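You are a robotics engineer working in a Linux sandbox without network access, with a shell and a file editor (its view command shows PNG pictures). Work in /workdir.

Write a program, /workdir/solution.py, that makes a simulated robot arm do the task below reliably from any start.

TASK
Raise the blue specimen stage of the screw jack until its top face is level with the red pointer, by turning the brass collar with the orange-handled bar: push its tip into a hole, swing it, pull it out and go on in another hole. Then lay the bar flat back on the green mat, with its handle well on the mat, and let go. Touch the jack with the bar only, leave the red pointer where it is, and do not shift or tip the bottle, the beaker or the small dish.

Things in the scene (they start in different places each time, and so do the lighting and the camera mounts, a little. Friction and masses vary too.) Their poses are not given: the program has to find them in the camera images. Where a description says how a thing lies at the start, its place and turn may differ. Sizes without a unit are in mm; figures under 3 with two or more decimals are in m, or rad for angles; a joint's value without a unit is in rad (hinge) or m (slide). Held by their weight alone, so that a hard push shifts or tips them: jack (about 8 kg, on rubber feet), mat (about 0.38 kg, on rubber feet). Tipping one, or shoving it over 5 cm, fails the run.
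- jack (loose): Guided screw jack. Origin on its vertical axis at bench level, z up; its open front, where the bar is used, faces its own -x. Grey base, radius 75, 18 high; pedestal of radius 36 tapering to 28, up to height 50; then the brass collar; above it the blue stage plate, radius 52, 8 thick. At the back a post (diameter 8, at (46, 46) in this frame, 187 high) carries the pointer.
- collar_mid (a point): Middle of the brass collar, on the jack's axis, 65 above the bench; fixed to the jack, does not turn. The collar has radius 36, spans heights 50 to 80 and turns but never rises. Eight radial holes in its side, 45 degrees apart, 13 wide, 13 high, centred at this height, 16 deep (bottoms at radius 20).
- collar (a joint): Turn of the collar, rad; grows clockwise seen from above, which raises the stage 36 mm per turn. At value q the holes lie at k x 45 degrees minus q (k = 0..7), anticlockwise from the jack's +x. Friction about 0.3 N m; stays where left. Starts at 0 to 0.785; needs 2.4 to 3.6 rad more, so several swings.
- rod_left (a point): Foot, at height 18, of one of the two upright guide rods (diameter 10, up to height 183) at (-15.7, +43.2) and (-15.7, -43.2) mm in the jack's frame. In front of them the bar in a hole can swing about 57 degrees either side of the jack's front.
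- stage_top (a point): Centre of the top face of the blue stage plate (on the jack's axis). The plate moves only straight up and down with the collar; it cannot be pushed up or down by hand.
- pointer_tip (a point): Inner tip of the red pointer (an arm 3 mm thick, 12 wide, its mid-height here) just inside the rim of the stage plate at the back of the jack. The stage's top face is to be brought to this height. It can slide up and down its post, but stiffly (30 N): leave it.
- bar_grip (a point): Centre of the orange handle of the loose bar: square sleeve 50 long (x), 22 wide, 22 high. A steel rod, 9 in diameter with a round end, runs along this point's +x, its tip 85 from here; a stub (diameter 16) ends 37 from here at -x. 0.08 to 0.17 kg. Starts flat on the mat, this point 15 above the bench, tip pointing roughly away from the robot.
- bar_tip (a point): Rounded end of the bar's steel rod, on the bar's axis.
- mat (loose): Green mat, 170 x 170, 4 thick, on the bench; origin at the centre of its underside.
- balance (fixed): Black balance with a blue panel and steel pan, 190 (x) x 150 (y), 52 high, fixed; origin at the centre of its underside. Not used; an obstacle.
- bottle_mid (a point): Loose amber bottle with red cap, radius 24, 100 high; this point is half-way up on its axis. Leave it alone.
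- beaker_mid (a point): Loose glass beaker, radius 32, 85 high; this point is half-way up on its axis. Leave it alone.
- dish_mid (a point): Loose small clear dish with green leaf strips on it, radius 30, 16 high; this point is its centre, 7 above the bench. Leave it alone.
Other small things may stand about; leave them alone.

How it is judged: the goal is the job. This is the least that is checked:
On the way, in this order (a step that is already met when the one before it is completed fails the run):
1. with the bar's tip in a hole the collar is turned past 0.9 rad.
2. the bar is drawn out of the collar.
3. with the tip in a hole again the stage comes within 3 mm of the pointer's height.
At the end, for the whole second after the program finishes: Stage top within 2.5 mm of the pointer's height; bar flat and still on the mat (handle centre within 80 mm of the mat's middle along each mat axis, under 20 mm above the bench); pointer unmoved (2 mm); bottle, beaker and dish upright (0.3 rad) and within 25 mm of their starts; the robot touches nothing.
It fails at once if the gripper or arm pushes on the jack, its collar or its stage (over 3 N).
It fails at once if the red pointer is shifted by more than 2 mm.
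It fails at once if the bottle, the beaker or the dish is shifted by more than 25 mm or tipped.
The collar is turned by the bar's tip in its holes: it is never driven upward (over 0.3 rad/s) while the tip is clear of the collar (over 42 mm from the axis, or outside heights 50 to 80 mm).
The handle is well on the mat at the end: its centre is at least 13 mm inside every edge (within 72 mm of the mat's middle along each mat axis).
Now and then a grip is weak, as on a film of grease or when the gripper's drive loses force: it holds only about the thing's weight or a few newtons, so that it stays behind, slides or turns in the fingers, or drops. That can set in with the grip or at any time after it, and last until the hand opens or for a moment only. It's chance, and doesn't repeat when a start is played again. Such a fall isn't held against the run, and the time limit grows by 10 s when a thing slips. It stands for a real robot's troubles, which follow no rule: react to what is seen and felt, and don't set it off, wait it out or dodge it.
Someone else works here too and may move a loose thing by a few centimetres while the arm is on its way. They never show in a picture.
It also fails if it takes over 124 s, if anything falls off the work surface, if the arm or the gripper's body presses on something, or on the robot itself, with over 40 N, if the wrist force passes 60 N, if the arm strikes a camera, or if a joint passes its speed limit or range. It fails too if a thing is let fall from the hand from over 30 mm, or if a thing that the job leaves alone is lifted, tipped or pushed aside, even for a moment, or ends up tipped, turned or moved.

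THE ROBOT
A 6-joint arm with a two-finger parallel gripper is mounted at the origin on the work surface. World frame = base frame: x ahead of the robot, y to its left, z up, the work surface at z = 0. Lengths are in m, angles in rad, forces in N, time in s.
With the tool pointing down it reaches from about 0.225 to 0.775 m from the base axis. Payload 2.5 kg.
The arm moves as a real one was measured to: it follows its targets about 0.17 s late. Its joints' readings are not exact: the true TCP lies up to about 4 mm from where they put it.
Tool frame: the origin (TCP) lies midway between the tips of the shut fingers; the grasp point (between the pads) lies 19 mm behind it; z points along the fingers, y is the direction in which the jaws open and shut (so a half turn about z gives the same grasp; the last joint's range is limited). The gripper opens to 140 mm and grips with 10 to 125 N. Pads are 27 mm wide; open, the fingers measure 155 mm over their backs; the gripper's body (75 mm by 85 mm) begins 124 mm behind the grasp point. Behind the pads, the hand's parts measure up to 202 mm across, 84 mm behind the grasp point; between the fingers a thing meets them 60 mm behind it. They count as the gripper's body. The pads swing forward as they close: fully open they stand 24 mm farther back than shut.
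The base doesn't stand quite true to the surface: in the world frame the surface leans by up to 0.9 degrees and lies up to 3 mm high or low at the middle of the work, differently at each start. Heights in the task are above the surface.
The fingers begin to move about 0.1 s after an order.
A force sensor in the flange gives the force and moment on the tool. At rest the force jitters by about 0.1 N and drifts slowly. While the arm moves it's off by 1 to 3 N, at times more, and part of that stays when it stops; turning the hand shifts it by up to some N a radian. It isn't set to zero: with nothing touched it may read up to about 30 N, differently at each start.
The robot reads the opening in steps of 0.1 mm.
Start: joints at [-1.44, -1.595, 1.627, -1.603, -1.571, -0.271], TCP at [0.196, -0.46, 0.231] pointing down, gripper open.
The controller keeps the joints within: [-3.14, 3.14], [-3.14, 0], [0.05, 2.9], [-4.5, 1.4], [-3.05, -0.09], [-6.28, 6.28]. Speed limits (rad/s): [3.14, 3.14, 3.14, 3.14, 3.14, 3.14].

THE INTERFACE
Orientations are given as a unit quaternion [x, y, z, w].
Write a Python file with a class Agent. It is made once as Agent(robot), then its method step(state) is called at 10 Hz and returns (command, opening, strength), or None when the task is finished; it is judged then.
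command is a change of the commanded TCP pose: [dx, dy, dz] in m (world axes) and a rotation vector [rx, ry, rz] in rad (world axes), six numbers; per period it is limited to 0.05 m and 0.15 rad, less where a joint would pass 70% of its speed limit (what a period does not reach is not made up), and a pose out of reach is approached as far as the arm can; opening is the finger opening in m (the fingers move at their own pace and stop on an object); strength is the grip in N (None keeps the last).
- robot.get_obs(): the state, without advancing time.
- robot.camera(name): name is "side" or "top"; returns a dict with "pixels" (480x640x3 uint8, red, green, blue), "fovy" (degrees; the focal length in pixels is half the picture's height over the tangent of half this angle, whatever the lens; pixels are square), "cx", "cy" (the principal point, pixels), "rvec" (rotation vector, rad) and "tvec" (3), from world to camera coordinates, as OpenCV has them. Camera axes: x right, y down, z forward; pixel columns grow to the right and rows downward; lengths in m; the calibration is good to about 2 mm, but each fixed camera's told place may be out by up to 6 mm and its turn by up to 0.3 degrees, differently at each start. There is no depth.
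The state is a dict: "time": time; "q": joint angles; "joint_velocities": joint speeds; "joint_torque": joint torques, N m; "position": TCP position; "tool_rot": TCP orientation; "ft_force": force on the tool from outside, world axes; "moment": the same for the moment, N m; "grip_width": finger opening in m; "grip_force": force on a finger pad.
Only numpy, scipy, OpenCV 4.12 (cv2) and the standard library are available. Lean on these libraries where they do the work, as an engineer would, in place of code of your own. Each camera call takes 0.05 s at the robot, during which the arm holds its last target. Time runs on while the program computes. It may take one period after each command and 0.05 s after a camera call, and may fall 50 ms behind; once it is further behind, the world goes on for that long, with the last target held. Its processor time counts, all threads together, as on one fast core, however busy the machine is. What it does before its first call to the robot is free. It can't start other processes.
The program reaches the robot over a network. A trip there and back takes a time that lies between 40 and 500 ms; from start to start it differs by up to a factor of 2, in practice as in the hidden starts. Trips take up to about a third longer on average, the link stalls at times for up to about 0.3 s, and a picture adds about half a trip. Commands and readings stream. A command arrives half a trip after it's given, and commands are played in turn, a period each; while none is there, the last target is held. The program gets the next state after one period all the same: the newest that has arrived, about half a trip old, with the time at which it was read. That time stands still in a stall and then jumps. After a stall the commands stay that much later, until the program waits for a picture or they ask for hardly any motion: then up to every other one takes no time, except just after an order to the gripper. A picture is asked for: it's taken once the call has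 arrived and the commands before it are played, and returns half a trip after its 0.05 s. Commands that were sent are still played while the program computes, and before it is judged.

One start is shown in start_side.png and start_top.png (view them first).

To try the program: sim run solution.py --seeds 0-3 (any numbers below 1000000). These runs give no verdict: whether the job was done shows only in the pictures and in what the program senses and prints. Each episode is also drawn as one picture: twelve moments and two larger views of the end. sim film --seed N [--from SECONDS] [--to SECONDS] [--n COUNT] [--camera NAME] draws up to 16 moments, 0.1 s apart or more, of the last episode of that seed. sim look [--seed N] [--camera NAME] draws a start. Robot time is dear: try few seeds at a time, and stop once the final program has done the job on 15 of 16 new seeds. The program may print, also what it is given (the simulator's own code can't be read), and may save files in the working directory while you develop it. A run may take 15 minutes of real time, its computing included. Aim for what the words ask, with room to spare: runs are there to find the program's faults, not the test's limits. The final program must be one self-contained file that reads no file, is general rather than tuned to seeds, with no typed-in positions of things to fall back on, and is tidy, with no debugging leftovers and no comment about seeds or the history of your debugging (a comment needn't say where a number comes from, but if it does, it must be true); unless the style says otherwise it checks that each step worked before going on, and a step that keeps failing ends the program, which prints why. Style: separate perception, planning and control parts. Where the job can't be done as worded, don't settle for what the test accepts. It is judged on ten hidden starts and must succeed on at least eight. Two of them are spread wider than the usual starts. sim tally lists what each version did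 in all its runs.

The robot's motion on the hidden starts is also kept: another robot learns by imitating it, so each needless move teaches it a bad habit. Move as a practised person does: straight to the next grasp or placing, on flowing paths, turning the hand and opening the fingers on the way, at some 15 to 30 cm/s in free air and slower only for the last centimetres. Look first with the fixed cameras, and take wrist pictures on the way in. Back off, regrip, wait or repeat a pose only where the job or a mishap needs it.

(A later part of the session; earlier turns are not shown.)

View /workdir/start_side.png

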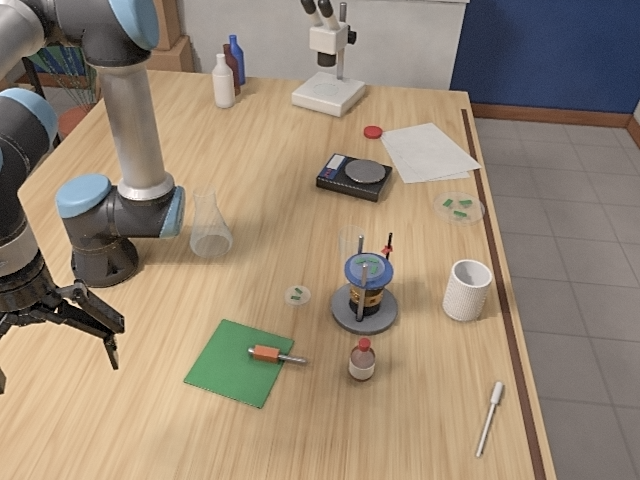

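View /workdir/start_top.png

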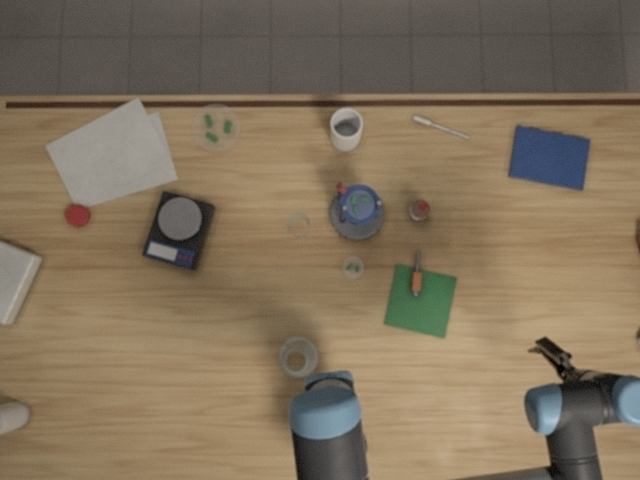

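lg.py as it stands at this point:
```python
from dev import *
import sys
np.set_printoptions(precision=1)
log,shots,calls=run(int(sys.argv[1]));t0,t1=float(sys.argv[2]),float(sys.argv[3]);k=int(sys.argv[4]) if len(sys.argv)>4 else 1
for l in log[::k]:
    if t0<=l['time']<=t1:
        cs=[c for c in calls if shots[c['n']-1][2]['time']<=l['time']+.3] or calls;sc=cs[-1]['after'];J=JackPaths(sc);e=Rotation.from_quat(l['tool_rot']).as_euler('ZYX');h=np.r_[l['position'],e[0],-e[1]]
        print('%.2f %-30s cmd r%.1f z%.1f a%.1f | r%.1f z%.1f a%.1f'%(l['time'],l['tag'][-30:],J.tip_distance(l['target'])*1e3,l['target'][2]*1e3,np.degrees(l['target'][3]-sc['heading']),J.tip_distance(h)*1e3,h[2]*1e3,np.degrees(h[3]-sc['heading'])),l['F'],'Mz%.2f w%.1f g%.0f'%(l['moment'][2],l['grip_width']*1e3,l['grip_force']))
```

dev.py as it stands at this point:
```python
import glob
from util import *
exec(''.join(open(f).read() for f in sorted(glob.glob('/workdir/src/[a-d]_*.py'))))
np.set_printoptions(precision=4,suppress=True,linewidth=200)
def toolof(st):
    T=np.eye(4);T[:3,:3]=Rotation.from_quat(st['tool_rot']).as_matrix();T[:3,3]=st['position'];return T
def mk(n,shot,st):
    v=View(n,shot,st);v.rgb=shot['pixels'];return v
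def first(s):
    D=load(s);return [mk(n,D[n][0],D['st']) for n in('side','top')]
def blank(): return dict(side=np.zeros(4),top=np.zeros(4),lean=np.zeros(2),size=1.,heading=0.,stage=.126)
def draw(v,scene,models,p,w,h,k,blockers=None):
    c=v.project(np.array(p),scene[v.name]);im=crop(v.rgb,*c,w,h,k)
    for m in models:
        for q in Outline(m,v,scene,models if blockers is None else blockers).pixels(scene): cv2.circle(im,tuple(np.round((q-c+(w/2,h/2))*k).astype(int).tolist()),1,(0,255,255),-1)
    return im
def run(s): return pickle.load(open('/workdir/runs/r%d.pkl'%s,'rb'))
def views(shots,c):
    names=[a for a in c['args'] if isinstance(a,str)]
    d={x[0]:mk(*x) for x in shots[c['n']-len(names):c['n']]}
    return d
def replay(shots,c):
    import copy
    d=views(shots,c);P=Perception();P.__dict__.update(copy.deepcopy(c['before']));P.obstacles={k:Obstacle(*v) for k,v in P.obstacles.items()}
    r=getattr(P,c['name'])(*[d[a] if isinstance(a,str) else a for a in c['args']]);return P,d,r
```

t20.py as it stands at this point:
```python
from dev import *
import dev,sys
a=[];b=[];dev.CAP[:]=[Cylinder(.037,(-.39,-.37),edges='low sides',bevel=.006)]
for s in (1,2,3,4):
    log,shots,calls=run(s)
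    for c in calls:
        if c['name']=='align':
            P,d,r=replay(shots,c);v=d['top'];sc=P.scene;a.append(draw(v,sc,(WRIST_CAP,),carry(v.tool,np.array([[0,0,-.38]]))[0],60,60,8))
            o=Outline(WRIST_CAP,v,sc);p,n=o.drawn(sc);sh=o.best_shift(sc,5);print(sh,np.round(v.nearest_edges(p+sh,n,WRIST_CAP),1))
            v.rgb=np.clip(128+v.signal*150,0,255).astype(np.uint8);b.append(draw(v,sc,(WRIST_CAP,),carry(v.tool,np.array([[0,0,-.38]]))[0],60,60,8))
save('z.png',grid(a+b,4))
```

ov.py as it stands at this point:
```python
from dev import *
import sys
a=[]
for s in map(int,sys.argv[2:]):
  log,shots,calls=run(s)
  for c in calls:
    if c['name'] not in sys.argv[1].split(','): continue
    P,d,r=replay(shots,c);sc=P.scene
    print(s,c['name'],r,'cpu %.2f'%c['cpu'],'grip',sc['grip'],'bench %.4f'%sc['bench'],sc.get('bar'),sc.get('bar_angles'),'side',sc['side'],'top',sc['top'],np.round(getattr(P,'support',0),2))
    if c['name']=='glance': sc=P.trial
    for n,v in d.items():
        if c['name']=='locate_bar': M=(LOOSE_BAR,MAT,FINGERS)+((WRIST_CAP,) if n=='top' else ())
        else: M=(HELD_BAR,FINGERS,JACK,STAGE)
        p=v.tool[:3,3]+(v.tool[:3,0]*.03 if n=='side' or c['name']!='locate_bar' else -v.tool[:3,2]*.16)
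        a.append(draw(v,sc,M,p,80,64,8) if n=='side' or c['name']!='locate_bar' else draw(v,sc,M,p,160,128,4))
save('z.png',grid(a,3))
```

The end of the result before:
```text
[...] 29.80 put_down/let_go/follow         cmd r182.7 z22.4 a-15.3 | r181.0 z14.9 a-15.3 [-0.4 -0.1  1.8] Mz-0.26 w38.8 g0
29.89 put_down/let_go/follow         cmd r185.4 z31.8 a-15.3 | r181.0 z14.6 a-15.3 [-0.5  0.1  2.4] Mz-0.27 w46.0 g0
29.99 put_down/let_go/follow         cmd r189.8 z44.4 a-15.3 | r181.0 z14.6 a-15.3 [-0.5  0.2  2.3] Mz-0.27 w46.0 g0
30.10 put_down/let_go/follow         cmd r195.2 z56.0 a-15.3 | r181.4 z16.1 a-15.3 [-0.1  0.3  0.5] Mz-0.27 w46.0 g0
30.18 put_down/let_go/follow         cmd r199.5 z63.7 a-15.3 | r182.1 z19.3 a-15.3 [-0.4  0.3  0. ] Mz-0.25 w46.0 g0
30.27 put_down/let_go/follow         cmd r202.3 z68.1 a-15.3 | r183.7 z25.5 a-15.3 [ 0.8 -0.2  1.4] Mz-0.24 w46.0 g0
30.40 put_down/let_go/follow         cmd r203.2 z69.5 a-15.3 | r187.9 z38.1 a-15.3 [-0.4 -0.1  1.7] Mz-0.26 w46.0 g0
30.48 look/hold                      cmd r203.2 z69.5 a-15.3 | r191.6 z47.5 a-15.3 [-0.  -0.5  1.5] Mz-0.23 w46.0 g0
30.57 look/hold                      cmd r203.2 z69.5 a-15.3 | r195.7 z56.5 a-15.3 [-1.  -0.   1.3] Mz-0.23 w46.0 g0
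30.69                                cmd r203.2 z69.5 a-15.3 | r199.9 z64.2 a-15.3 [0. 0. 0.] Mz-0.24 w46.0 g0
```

```bash
cd /workdir && for s in 5 7; do python3 lg.py $s 0 60 1 | grep -n "stroke/follow" | tail -28; echo; done
cat > t20.py <<'E'
from dev import *
import sys
a=[]
for s in map(int,sys.argv[1:]):
    log,shots,calls=run(s);sc=[c for c in calls if c['name']=='align'][-1]['after']
    S=[mk(*x) for x in shots if x[0]=='side']
    p=carry(POINTER_ARM.place(sc,None),np.array([[.052,0,-.004]]))[0]
    for v in (S[0],S[-2],S[-1]):
        a.append(draw(v,sc,(),p,36,30,12))
save('z.png',grid(a,3))
E
python3 t20.py 5 6 7
```

View /workdir/z.png

```text
330:37.07 raise_stage/stroke/follow      cmd r58.0 z61.3 a-20.2 | r52.7 z61.1 a-42.4 [-3.6  5.3 -0.1] Mz-0.11 w16.5 g99
331:37.16 raise_stage/stroke/follow      cmd r57.8 z61.3 a-13.5 | r55.1 z61.1 a-40.2 [-3.1  5.  -0.6] Mz-0.13 w16.5 g99
332:37.19 raise_stage/stroke/follow      cmd r57.3 z61.3 a-8.0 | r55.7 z61.1 a-39.2 [-2.9  4.5  0.7] Mz-0.12 w16.5 g99
333:37.19 raise_stage/stroke/follow      cmd r56.4 z61.3 a-3.8 | r55.7 z61.1 a-39.2 [-2.9  4.5  0.7] Mz-0.12 w16.5 g99
334:37.44 raise_stage/stroke/follow      cmd r55.2 z61.3 a-0.7 | r57.5 z61.1 a-27.1 [-2.6  1.5  0.4] Mz-0.19 w16.5 g99
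335:37.57 raise_stage/stroke/follow      cmd r53.6 z61.3 a1.1 | r58.3 z61.1 a-22.6 [-1.1  3.3 -0.9] Mz-0.13 w16.5 g99
336:37.66 raise_stage/stroke/follow      cmd r52.0 z61.3 a1.5 | r58.2 z61.1 a-19.9 [-2.1  6.2 -0.2] Mz-0.01 w16.5 g99
359:40.48 raise_stage/stroke/follow      cmd r25.0 z61.3 a1.9 | r29.3 z60.1 a1.7 [-1.8 -0.5 -5.1] Mz0.04 w16.5 g99
360:40.56 raise_stage/stroke/follow      cmd r25.0 z61.3 a0.2 | r28.6 z60.1 a1.7 [-1.3 -0.  -5.3] Mz0.03 w16.5 g99
361:40.68 raise_stage/stroke/follow      cmd r25.0 z61.3 a-2.6 | r27.7 z60.1 a1.7 [-0.8  0.3 -5. ] Mz0.01 w16.5 g99
362:40.78 raise_stage/stroke/follow      cmd r25.0 z61.3 a-6.5 | r26.9 z60.0 a1.7 [-1.1 -0.6 -5.3] Mz0.04 w16.5 g99
363:40.88 raise_stage/stroke/follow      cmd r25.0 z61.3 a-10.9 | r26.3 z60.0 a1.4 [-1.3 -1.2 -4.9] Mz-0.03 w16.5 g98
364:40.98 raise_stage/stroke/follow      cmd r25.0 z61.3 a-15.2 | r26.2 z60.0 a0.4 [ 0.5 -2.4 -5.7] Mz-0.15 w16.5 g98
365:41.05 raise_stage/stroke/follow      cmd r25.0 z61.3 a-19.1 | r26.1 z60.0 a-0.9 [-0.2 -1.9 -5.7] Mz-0.19 w16.5 g98
366:41.18 raise_stage/stroke/follow      cmd r25.0 z61.3 a-21.9 | r26.0 z60.0 a-4.8 [-1.  -6.3 -4.6] Mz-1.32 w16.5 g99
367:41.28 raise_stage/stroke/follow      cmd r25.0 z61.3 a-23.6 | r26.0 z59.9 a-8.6 [ -2.4 -10.2  -3.7] Mz-2.23 w16.5 g99
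368:41.37 raise_stage/stroke/follow      cmd r25.0 z61.3 a-24.1 | r26.0 z59.8 a-12.1 [ -3.7 -12.5  -2.1] Mz-2.56 w16.5 g99
369:41.48 raise_stage/stroke/follow      cmd r25.6 z61.3 a-23.6 | r26.0 z59.8 a-16.5 [ -3.3 -13.4  -3.3] Mz-3.33 w16.5 g100
370:41.57 raise_stage/stroke/follow      cmd r27.1 z61.3 a-22.4 | r26.0 z59.8 a-19.7 [ -2.6 -15.5  -2.8] Mz-3.60 w16.5 g100
371:41.68 raise_stage/stroke/follow      cmd r29.1 z61.3 a-21.2 | r26.1 z59.8 a-22.6 [ -1.8 -14.6  -3.1] Mz-3.58 w16.5 g100
372:41.78 raise_stage/stroke/follow      cmd r32.1 z61.3 a-20.3 | r26.2 z59.8 a-23.9 [ -0.1 -14.5  -2.9] Mz-3.53 w16.5 g100
373:41.88 raise_stage/stroke/follow      cmd r36.7 z61.3 a-20.1 | r26.3 z60.0 a-24.2 [  2.6 -14.2  -4.3] Mz-3.40 w16.5 g100
374:41.98 raise_stage/stroke/follow      cmd r44.1 z61.3 a-20.1 | r27.3 z60.0 a-23.7 [  3.4 -12.   -4.6] Mz-3.01 w16.5 g99
375:42.08 raise_stage/stroke/follow      cmd r54.8 z62.3 a-20.1 | r28.9 z60.1 a-22.7 [ 3.  -9.9 -5.7] Mz-2.55 w16.5 g99
376:42.17 raise_stage/stroke/follow      cmd r67.5 z67.3 a-20.1 | r31.1 z60.1 a-21.9 [ 2.5 -8.7 -5.2] Mz-2.12 w16.5 g99
377:42.28 raise_stage/stroke/follow      cmd r77.3 z72.1 a-20.1 | r35.3 z60.1 a-21.2 [-1.3 -2.2 -5.3] Mz-0.76 w16.5 g99
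378:42.38 raise_stage/stroke/follow      cmd r83.1 z75.2 a-20.1 | r40.5 z61.0 a-20.9 [ 0.5  1.2 -0.3] Mz-0.08 w16.5 g99
379:42.48 raise_stage/stroke/follow      cmd r85.0 z76.3 a-20.1 | r48.1 z61.6 a-20.8 [ 0.2  1.4 -0.5] Mz-0.10 w16.5 g99

223:28.49 raise_stage/stroke/follow      cmd r57.3 z62.5 a-8.0 | r53.0 z62.3 a-40.7 [0.3 3.4 0.9] Mz-0.01 w16.6 g99
224:28.60 raise_stage/stroke/follow      cmd r56.4 z62.5 a-3.8 | r55.1 z62.4 a-37.1 [-0.3  3.6 -1.1] Mz-0.02 w16.6 g99
225:28.72 raise_stage/stroke/follow      cmd r55.2 z62.5 a-0.7 | r56.3 z62.4 a-31.7 [ 0.2  2.8 -0.9] Mz-0.03 w16.6 g99
226:28.81 raise_stage/stroke/follow      cmd r53.6 z62.5 a1.1 | r56.6 z62.4 a-26.4 [ 0.7  3.9 -0.5] Mz-0.05 w16.6 g99
227:28.90 raise_stage/stroke/follow      cmd r52.0 z62.5 a1.5 | r56.7 z62.3 a-20.5 [0.6 1.7 0.1] Mz-0.06 w16.6 g99
252:32.06 raise_stage/stroke/follow      cmd r25.0 z62.5 a3.4 | r29.4 z62.3 a4.1 [-0.2 -0.3  0.5] Mz-0.07 w16.6 g99
253:32.18 raise_stage/stroke/follow      cmd r25.0 z62.5 a1.5 | r28.5 z62.3 a4.1 [-0.3 -0.1  0.5] Mz-0.06 w16.6 g99
254:32.25 raise_stage/stroke/follow      cmd r25.0 z62.5 a-1.8 | r28.1 z62.3 a4.1 [ 0.  -0.1  0.5] Mz-0.05 w16.6 g99
255:32.37 raise_stage/stroke/follow      cmd r25.0 z62.5 a-6.3 | r27.0 z62.3 a4.1 [-0.5  0.1  0.4] Mz-0.06 w16.6 g99
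256:32.48 raise_stage/stroke/follow      cmd r25.0 z62.5 a-11.1 | r26.2 z62.3 a4.1 [-0.2  0.5  0.1] Mz-0.06 w16.6 g99
257:32.58 raise_stage/stroke/follow      cmd r25.0 z62.5 a-15.9 | r25.5 z62.3 a3.8 [-0.4 -0.6  0.2] Mz-0.06 w16.6 g99
258:32.63 raise_stage/stroke/follow      cmd r25.0 z62.5 a-20.7 | r25.3 z62.3 a3.4 [ 0.1 -1.   0.5] Mz-0.05 w16.6 g99
259:32.76 raise_stage/stroke/follow      cmd r25.0 z62.5 a-25.5 | r25.1 z62.2 a1.4 [ 0.4 -1.7 -0.5] Mz-0.10 w16.6 g99
260:32.88 raise_stage/stroke/follow      cmd r25.0 z62.5 a-30.0 | r24.9 z62.1 a-2.2 [-0.6 -6.7  0.4] Mz-1.22 w16.6 g99
261:32.97 raise_stage/stroke/follow      cmd r25.0 z62.5 a-33.3 | r24.8 z62.0 a-6.0 [-0.5 -9.9  0.3] Mz-2.05 w16.6 g99
262:33.08 raise_stage/stroke/follow      cmd r25.0 z62.5 a-35.3 | r24.7 z61.8 a-11.0 [ -1.3 -11.2   0.7] Mz-2.10 w16.6 g99
263:33.17 raise_stage/stroke/follow      cmd r25.0 z62.5 a-35.9 | r24.6 z61.8 a-15.7 [ -0.7 -10.    0.4] Mz-2.09 w16.6 g99
264:33.27 raise_stage/stroke/follow      cmd r25.6 z62.5 a-35.4 | r24.5 z61.7 a-20.5 [ -0.1 -13.4   1. ] Mz-2.64 w16.6 g100
265:33.38 raise_stage/stroke/follow      cmd r27.1 z62.5 a-34.2 | r24.4 z61.5 a-25.2 [ -0.3 -15.6   0.7] Mz-3.23 w16.6 g100
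266:33.47 raise_stage/stroke/follow      cmd r29.1 z62.5 a-33.0 | r24.4 z61.5 a-29.0 [  0.3 -15.8   1.3] Mz-3.23 w16.6 g100
267:33.58 raise_stage/stroke/follow      cmd r32.2 z62.5 a-32.1 | r24.4 z61.5 a-32.7 [  1.6 -15.3   0.9] Mz-3.19 w16.6 g100
268:33.67 raise_stage/stroke/follow      cmd r36.8 z62.5 a-31.9 | r24.4 z61.6 a-34.5 [  2.6 -15.6   1.1] Mz-3.18 w16.6 g100
269:33.77 raise_stage/stroke/follow      cmd r44.3 z62.5 a-31.9 | r24.6 z61.6 a-35.3 [  4.1 -15.2   0.4] Mz-3.13 w16.6 g100
270:33.85 raise_stage/stroke/follow      cmd r55.0 z63.5 a-31.9 | r25.1 z61.6 a-35.1 [  4.  -14.6   0.9] Mz-2.98 w16.6 g100
271:33.98 raise_stage/stroke/follow      cmd r67.7 z68.5 a-31.9 | r27.0 z61.6 a-34.1 [  3.1 -11.5  -0.8] Mz-2.48 w16.6 g99
272:34.05 raise_stage/stroke/follow      cmd r77.4 z73.3 a-31.9 | r28.4 z61.7 a-33.4 [  3.3 -10.3  -0.2] Mz-2.22 w16.6 g99
273:34.17 raise_stage/stroke/follow      cmd r83.1 z76.4 a-31.9 | r32.4 z61.9 a-32.5 [ 2.6 -6.9  0.3] Mz-1.63 w16.6 g99
274:34.27 raise_stage/stroke/follow      cmd r85.0 z77.5 a-31.9 | r37.6 z62.3 a-32.1 [ 2.4  0.8 -0. ] Mz-0.07 w16.6 g99
```

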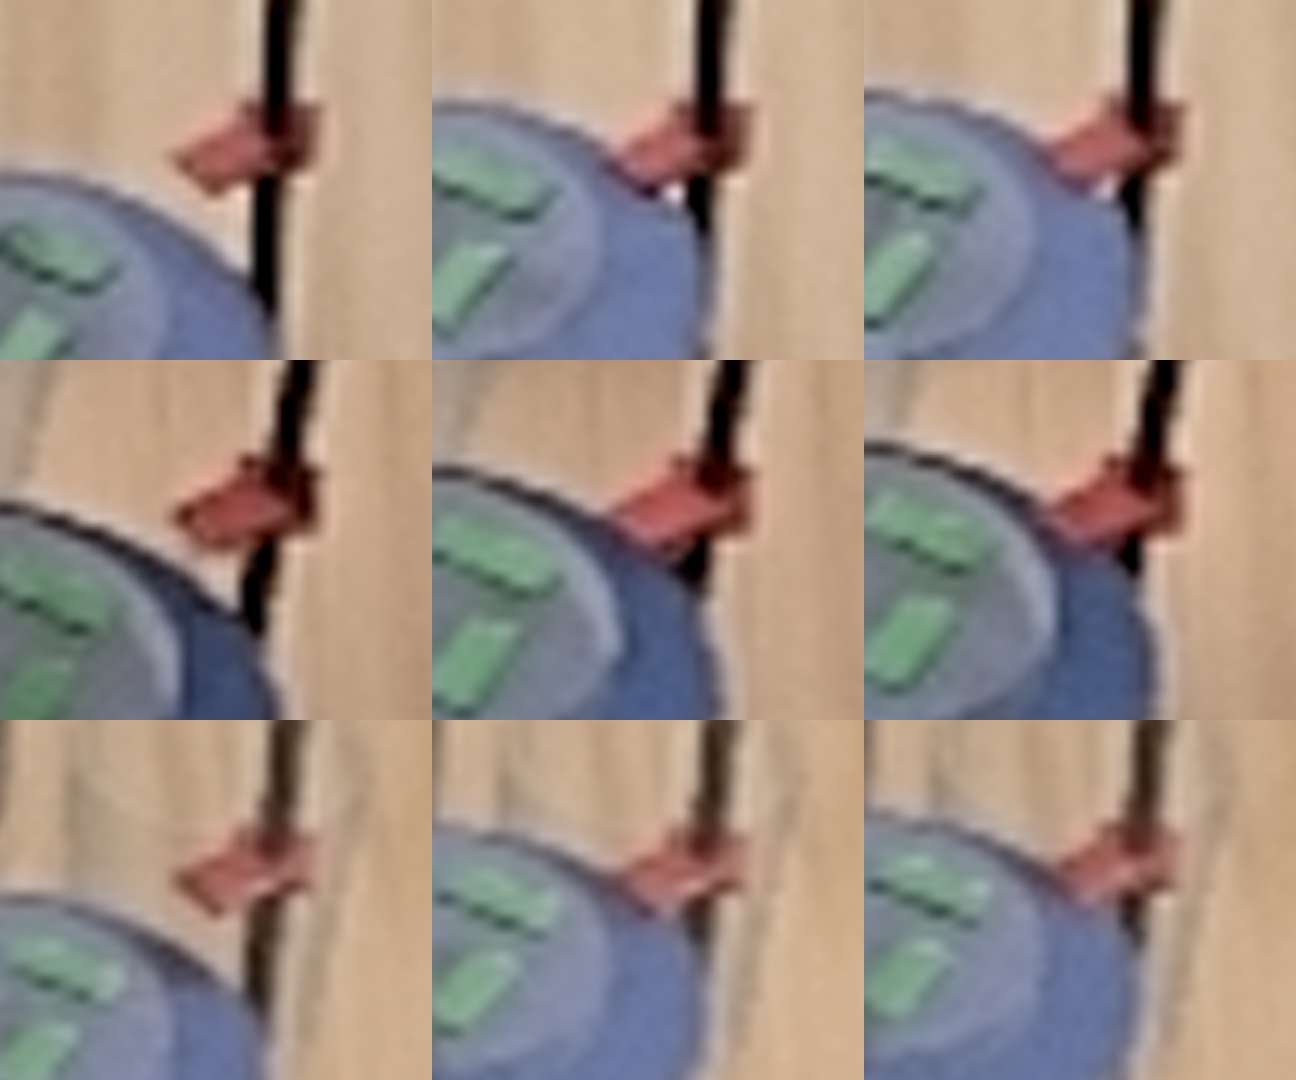

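```bash
cd /workdir && python3 ov.py locate_bar,align,glance 5 6
```

View /workdir/z.png

```text
5 locate_bar True cpu 0.14 grip [ 0.003  -0.002   0.3491] bench 0.0016 [0.3787 0.2774 0.015 ] [ 0.4801  0.     -0.    ] side [ 0.0001  0.0014  0.0005 -0.0006] top [ 0.004  -0.0021  0.0004 -0.0004] [0.9  0.65 0.86 0.68]
5 align True cpu 0.44 grip [-0.0043 -0.0054  0.4096] bench 0.0016 [0.3787 0.2774 0.015 ] [ 0.4801  0.     -0.    ] side [-0.0009  0.0015 -0.0021  0.0003] top [ 0.002   0.003  -0.0012 -0.0003] [0.82 0.86 0.84]
5 glance (np.float64(3.715289102430558e-05), array([-0.0041, -0.0047,  0.3822])) cpu 0.12 grip [-0.0043 -0.0054  0.4096] bench 0.0016 [0.3787 0.2774 0.015 ] [ 0.4801  0.     -0.    ] side [-0.0009  0.0015 -0.0021  0.0003] top [ 0.002   0.003  -0.0012 -0.0003] [0.86 0.84]
5 glance (np.float64(4.157957011082703e-05), array([-0.0023, -0.0054,  0.3915])) cpu 0.22 grip [-0.0043 -0.0054  0.4096] bench 0.0016 [0.3787 0.2774 0.015 ] [ 0.4801  0.     -0.    ] side [-0.0009  0.0015 -0.0021  0.0003] top [ 0.002   0.003  -0.0012 -0.0003] [0.84 0.82]
5 glance (np.float64(1.2151346378901933e-05), array([-0.0047, -0.0069,  0.3843])) cpu 0.12 grip [-0.0043 -0.0054  0.4096] bench 0.0016 [0.3787 0.2774 0.015 ] [ 0.4801  0.     -0.    ] side [-0.0009  0.0015 -0.0021  0.0003] top [ 0.002   0.003  -0.0012 -0.0003] [0.9  0.84]
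5 glance (np.float64(3.880427721286716e-05), array([-0.0052, -0.0078,  0.4027])) cpu 0.12 grip [-0.0043 -0.0054  0.4096] bench 0.0016 [0.3787 0.2774 0.015 ] [ 0.4801  0.     -0.    ] side [-0.0009  0.0015 -0.0021  0.0003] top [ 0.002   0.003  -0.0012 -0.0003] [0.87 0.7 ]
6 locate_bar True cpu 0.16 grip [ 0.003  -0.002   0.3491] bench 0.0024 [ 0.4961 -0.2324  0.015 ] [-0.0792  0.      0.    ] side [ 0.0007  0.0004  0.0015 -0.0003] top [ 0.0002 -0.0015  0.0052  0.0031] [0.9  0.47 0.89 0.8 ]
6 align True cpu 0.46 grip [ 0.0059 -0.0035  0.3901] bench 0.0024 [ 0.4961 -0.2324  0.015 ] [-0.0792  0.      0.    ] side [ 0.0032  0.0002 -0.0004  0.0004] top [ 0.0037  0.0021  0.0018 -0.0007] [0.88 0.71 0.85]
6 glance (np.float64(4.2995108394299095e-05), array([ 0.0053, -0.0056,  0.3167])) cpu 0.10 grip [ 0.0059 -0.0035  0.3901] bench 0.0024 [ 0.4961 -0.2324  0.015 ] [-0.0792  0.      0.    ] side [ 0.0032  0.0002 -0.0004  0.0004] top [ 0.0037  0.0021  0.0018 -0.0007] [0.69 0.7 ]
6 align True cpu 0.28 grip [ 0.0054 -0.0042  0.3937] bench 0.0024 [ 0.4961 -0.2324  0.015 ] [-0.0792  0.      0.    ] side [ 0.0032  0.0007 -0.0002  0.0005] top [ 0.0031  0.0021  0.0018 -0.0008] [0.96 0.64 0.77]
6 glance (np.float64(4.962337017718432e-05), array([ 0.0031, -0.0046,  0.4109])) cpu 0.12 grip [ 0.0054 -0.0042  0.3937] bench 0.0024 [ 0.4961 -0.2324  0.015 ] [-0.0792  0.      0.    ] side [ 0.0032  0.0007 -0.0002  0.0005] top [ 0.0031  0.0021  0.0018 -0.0008] [0.82 0.81]
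```

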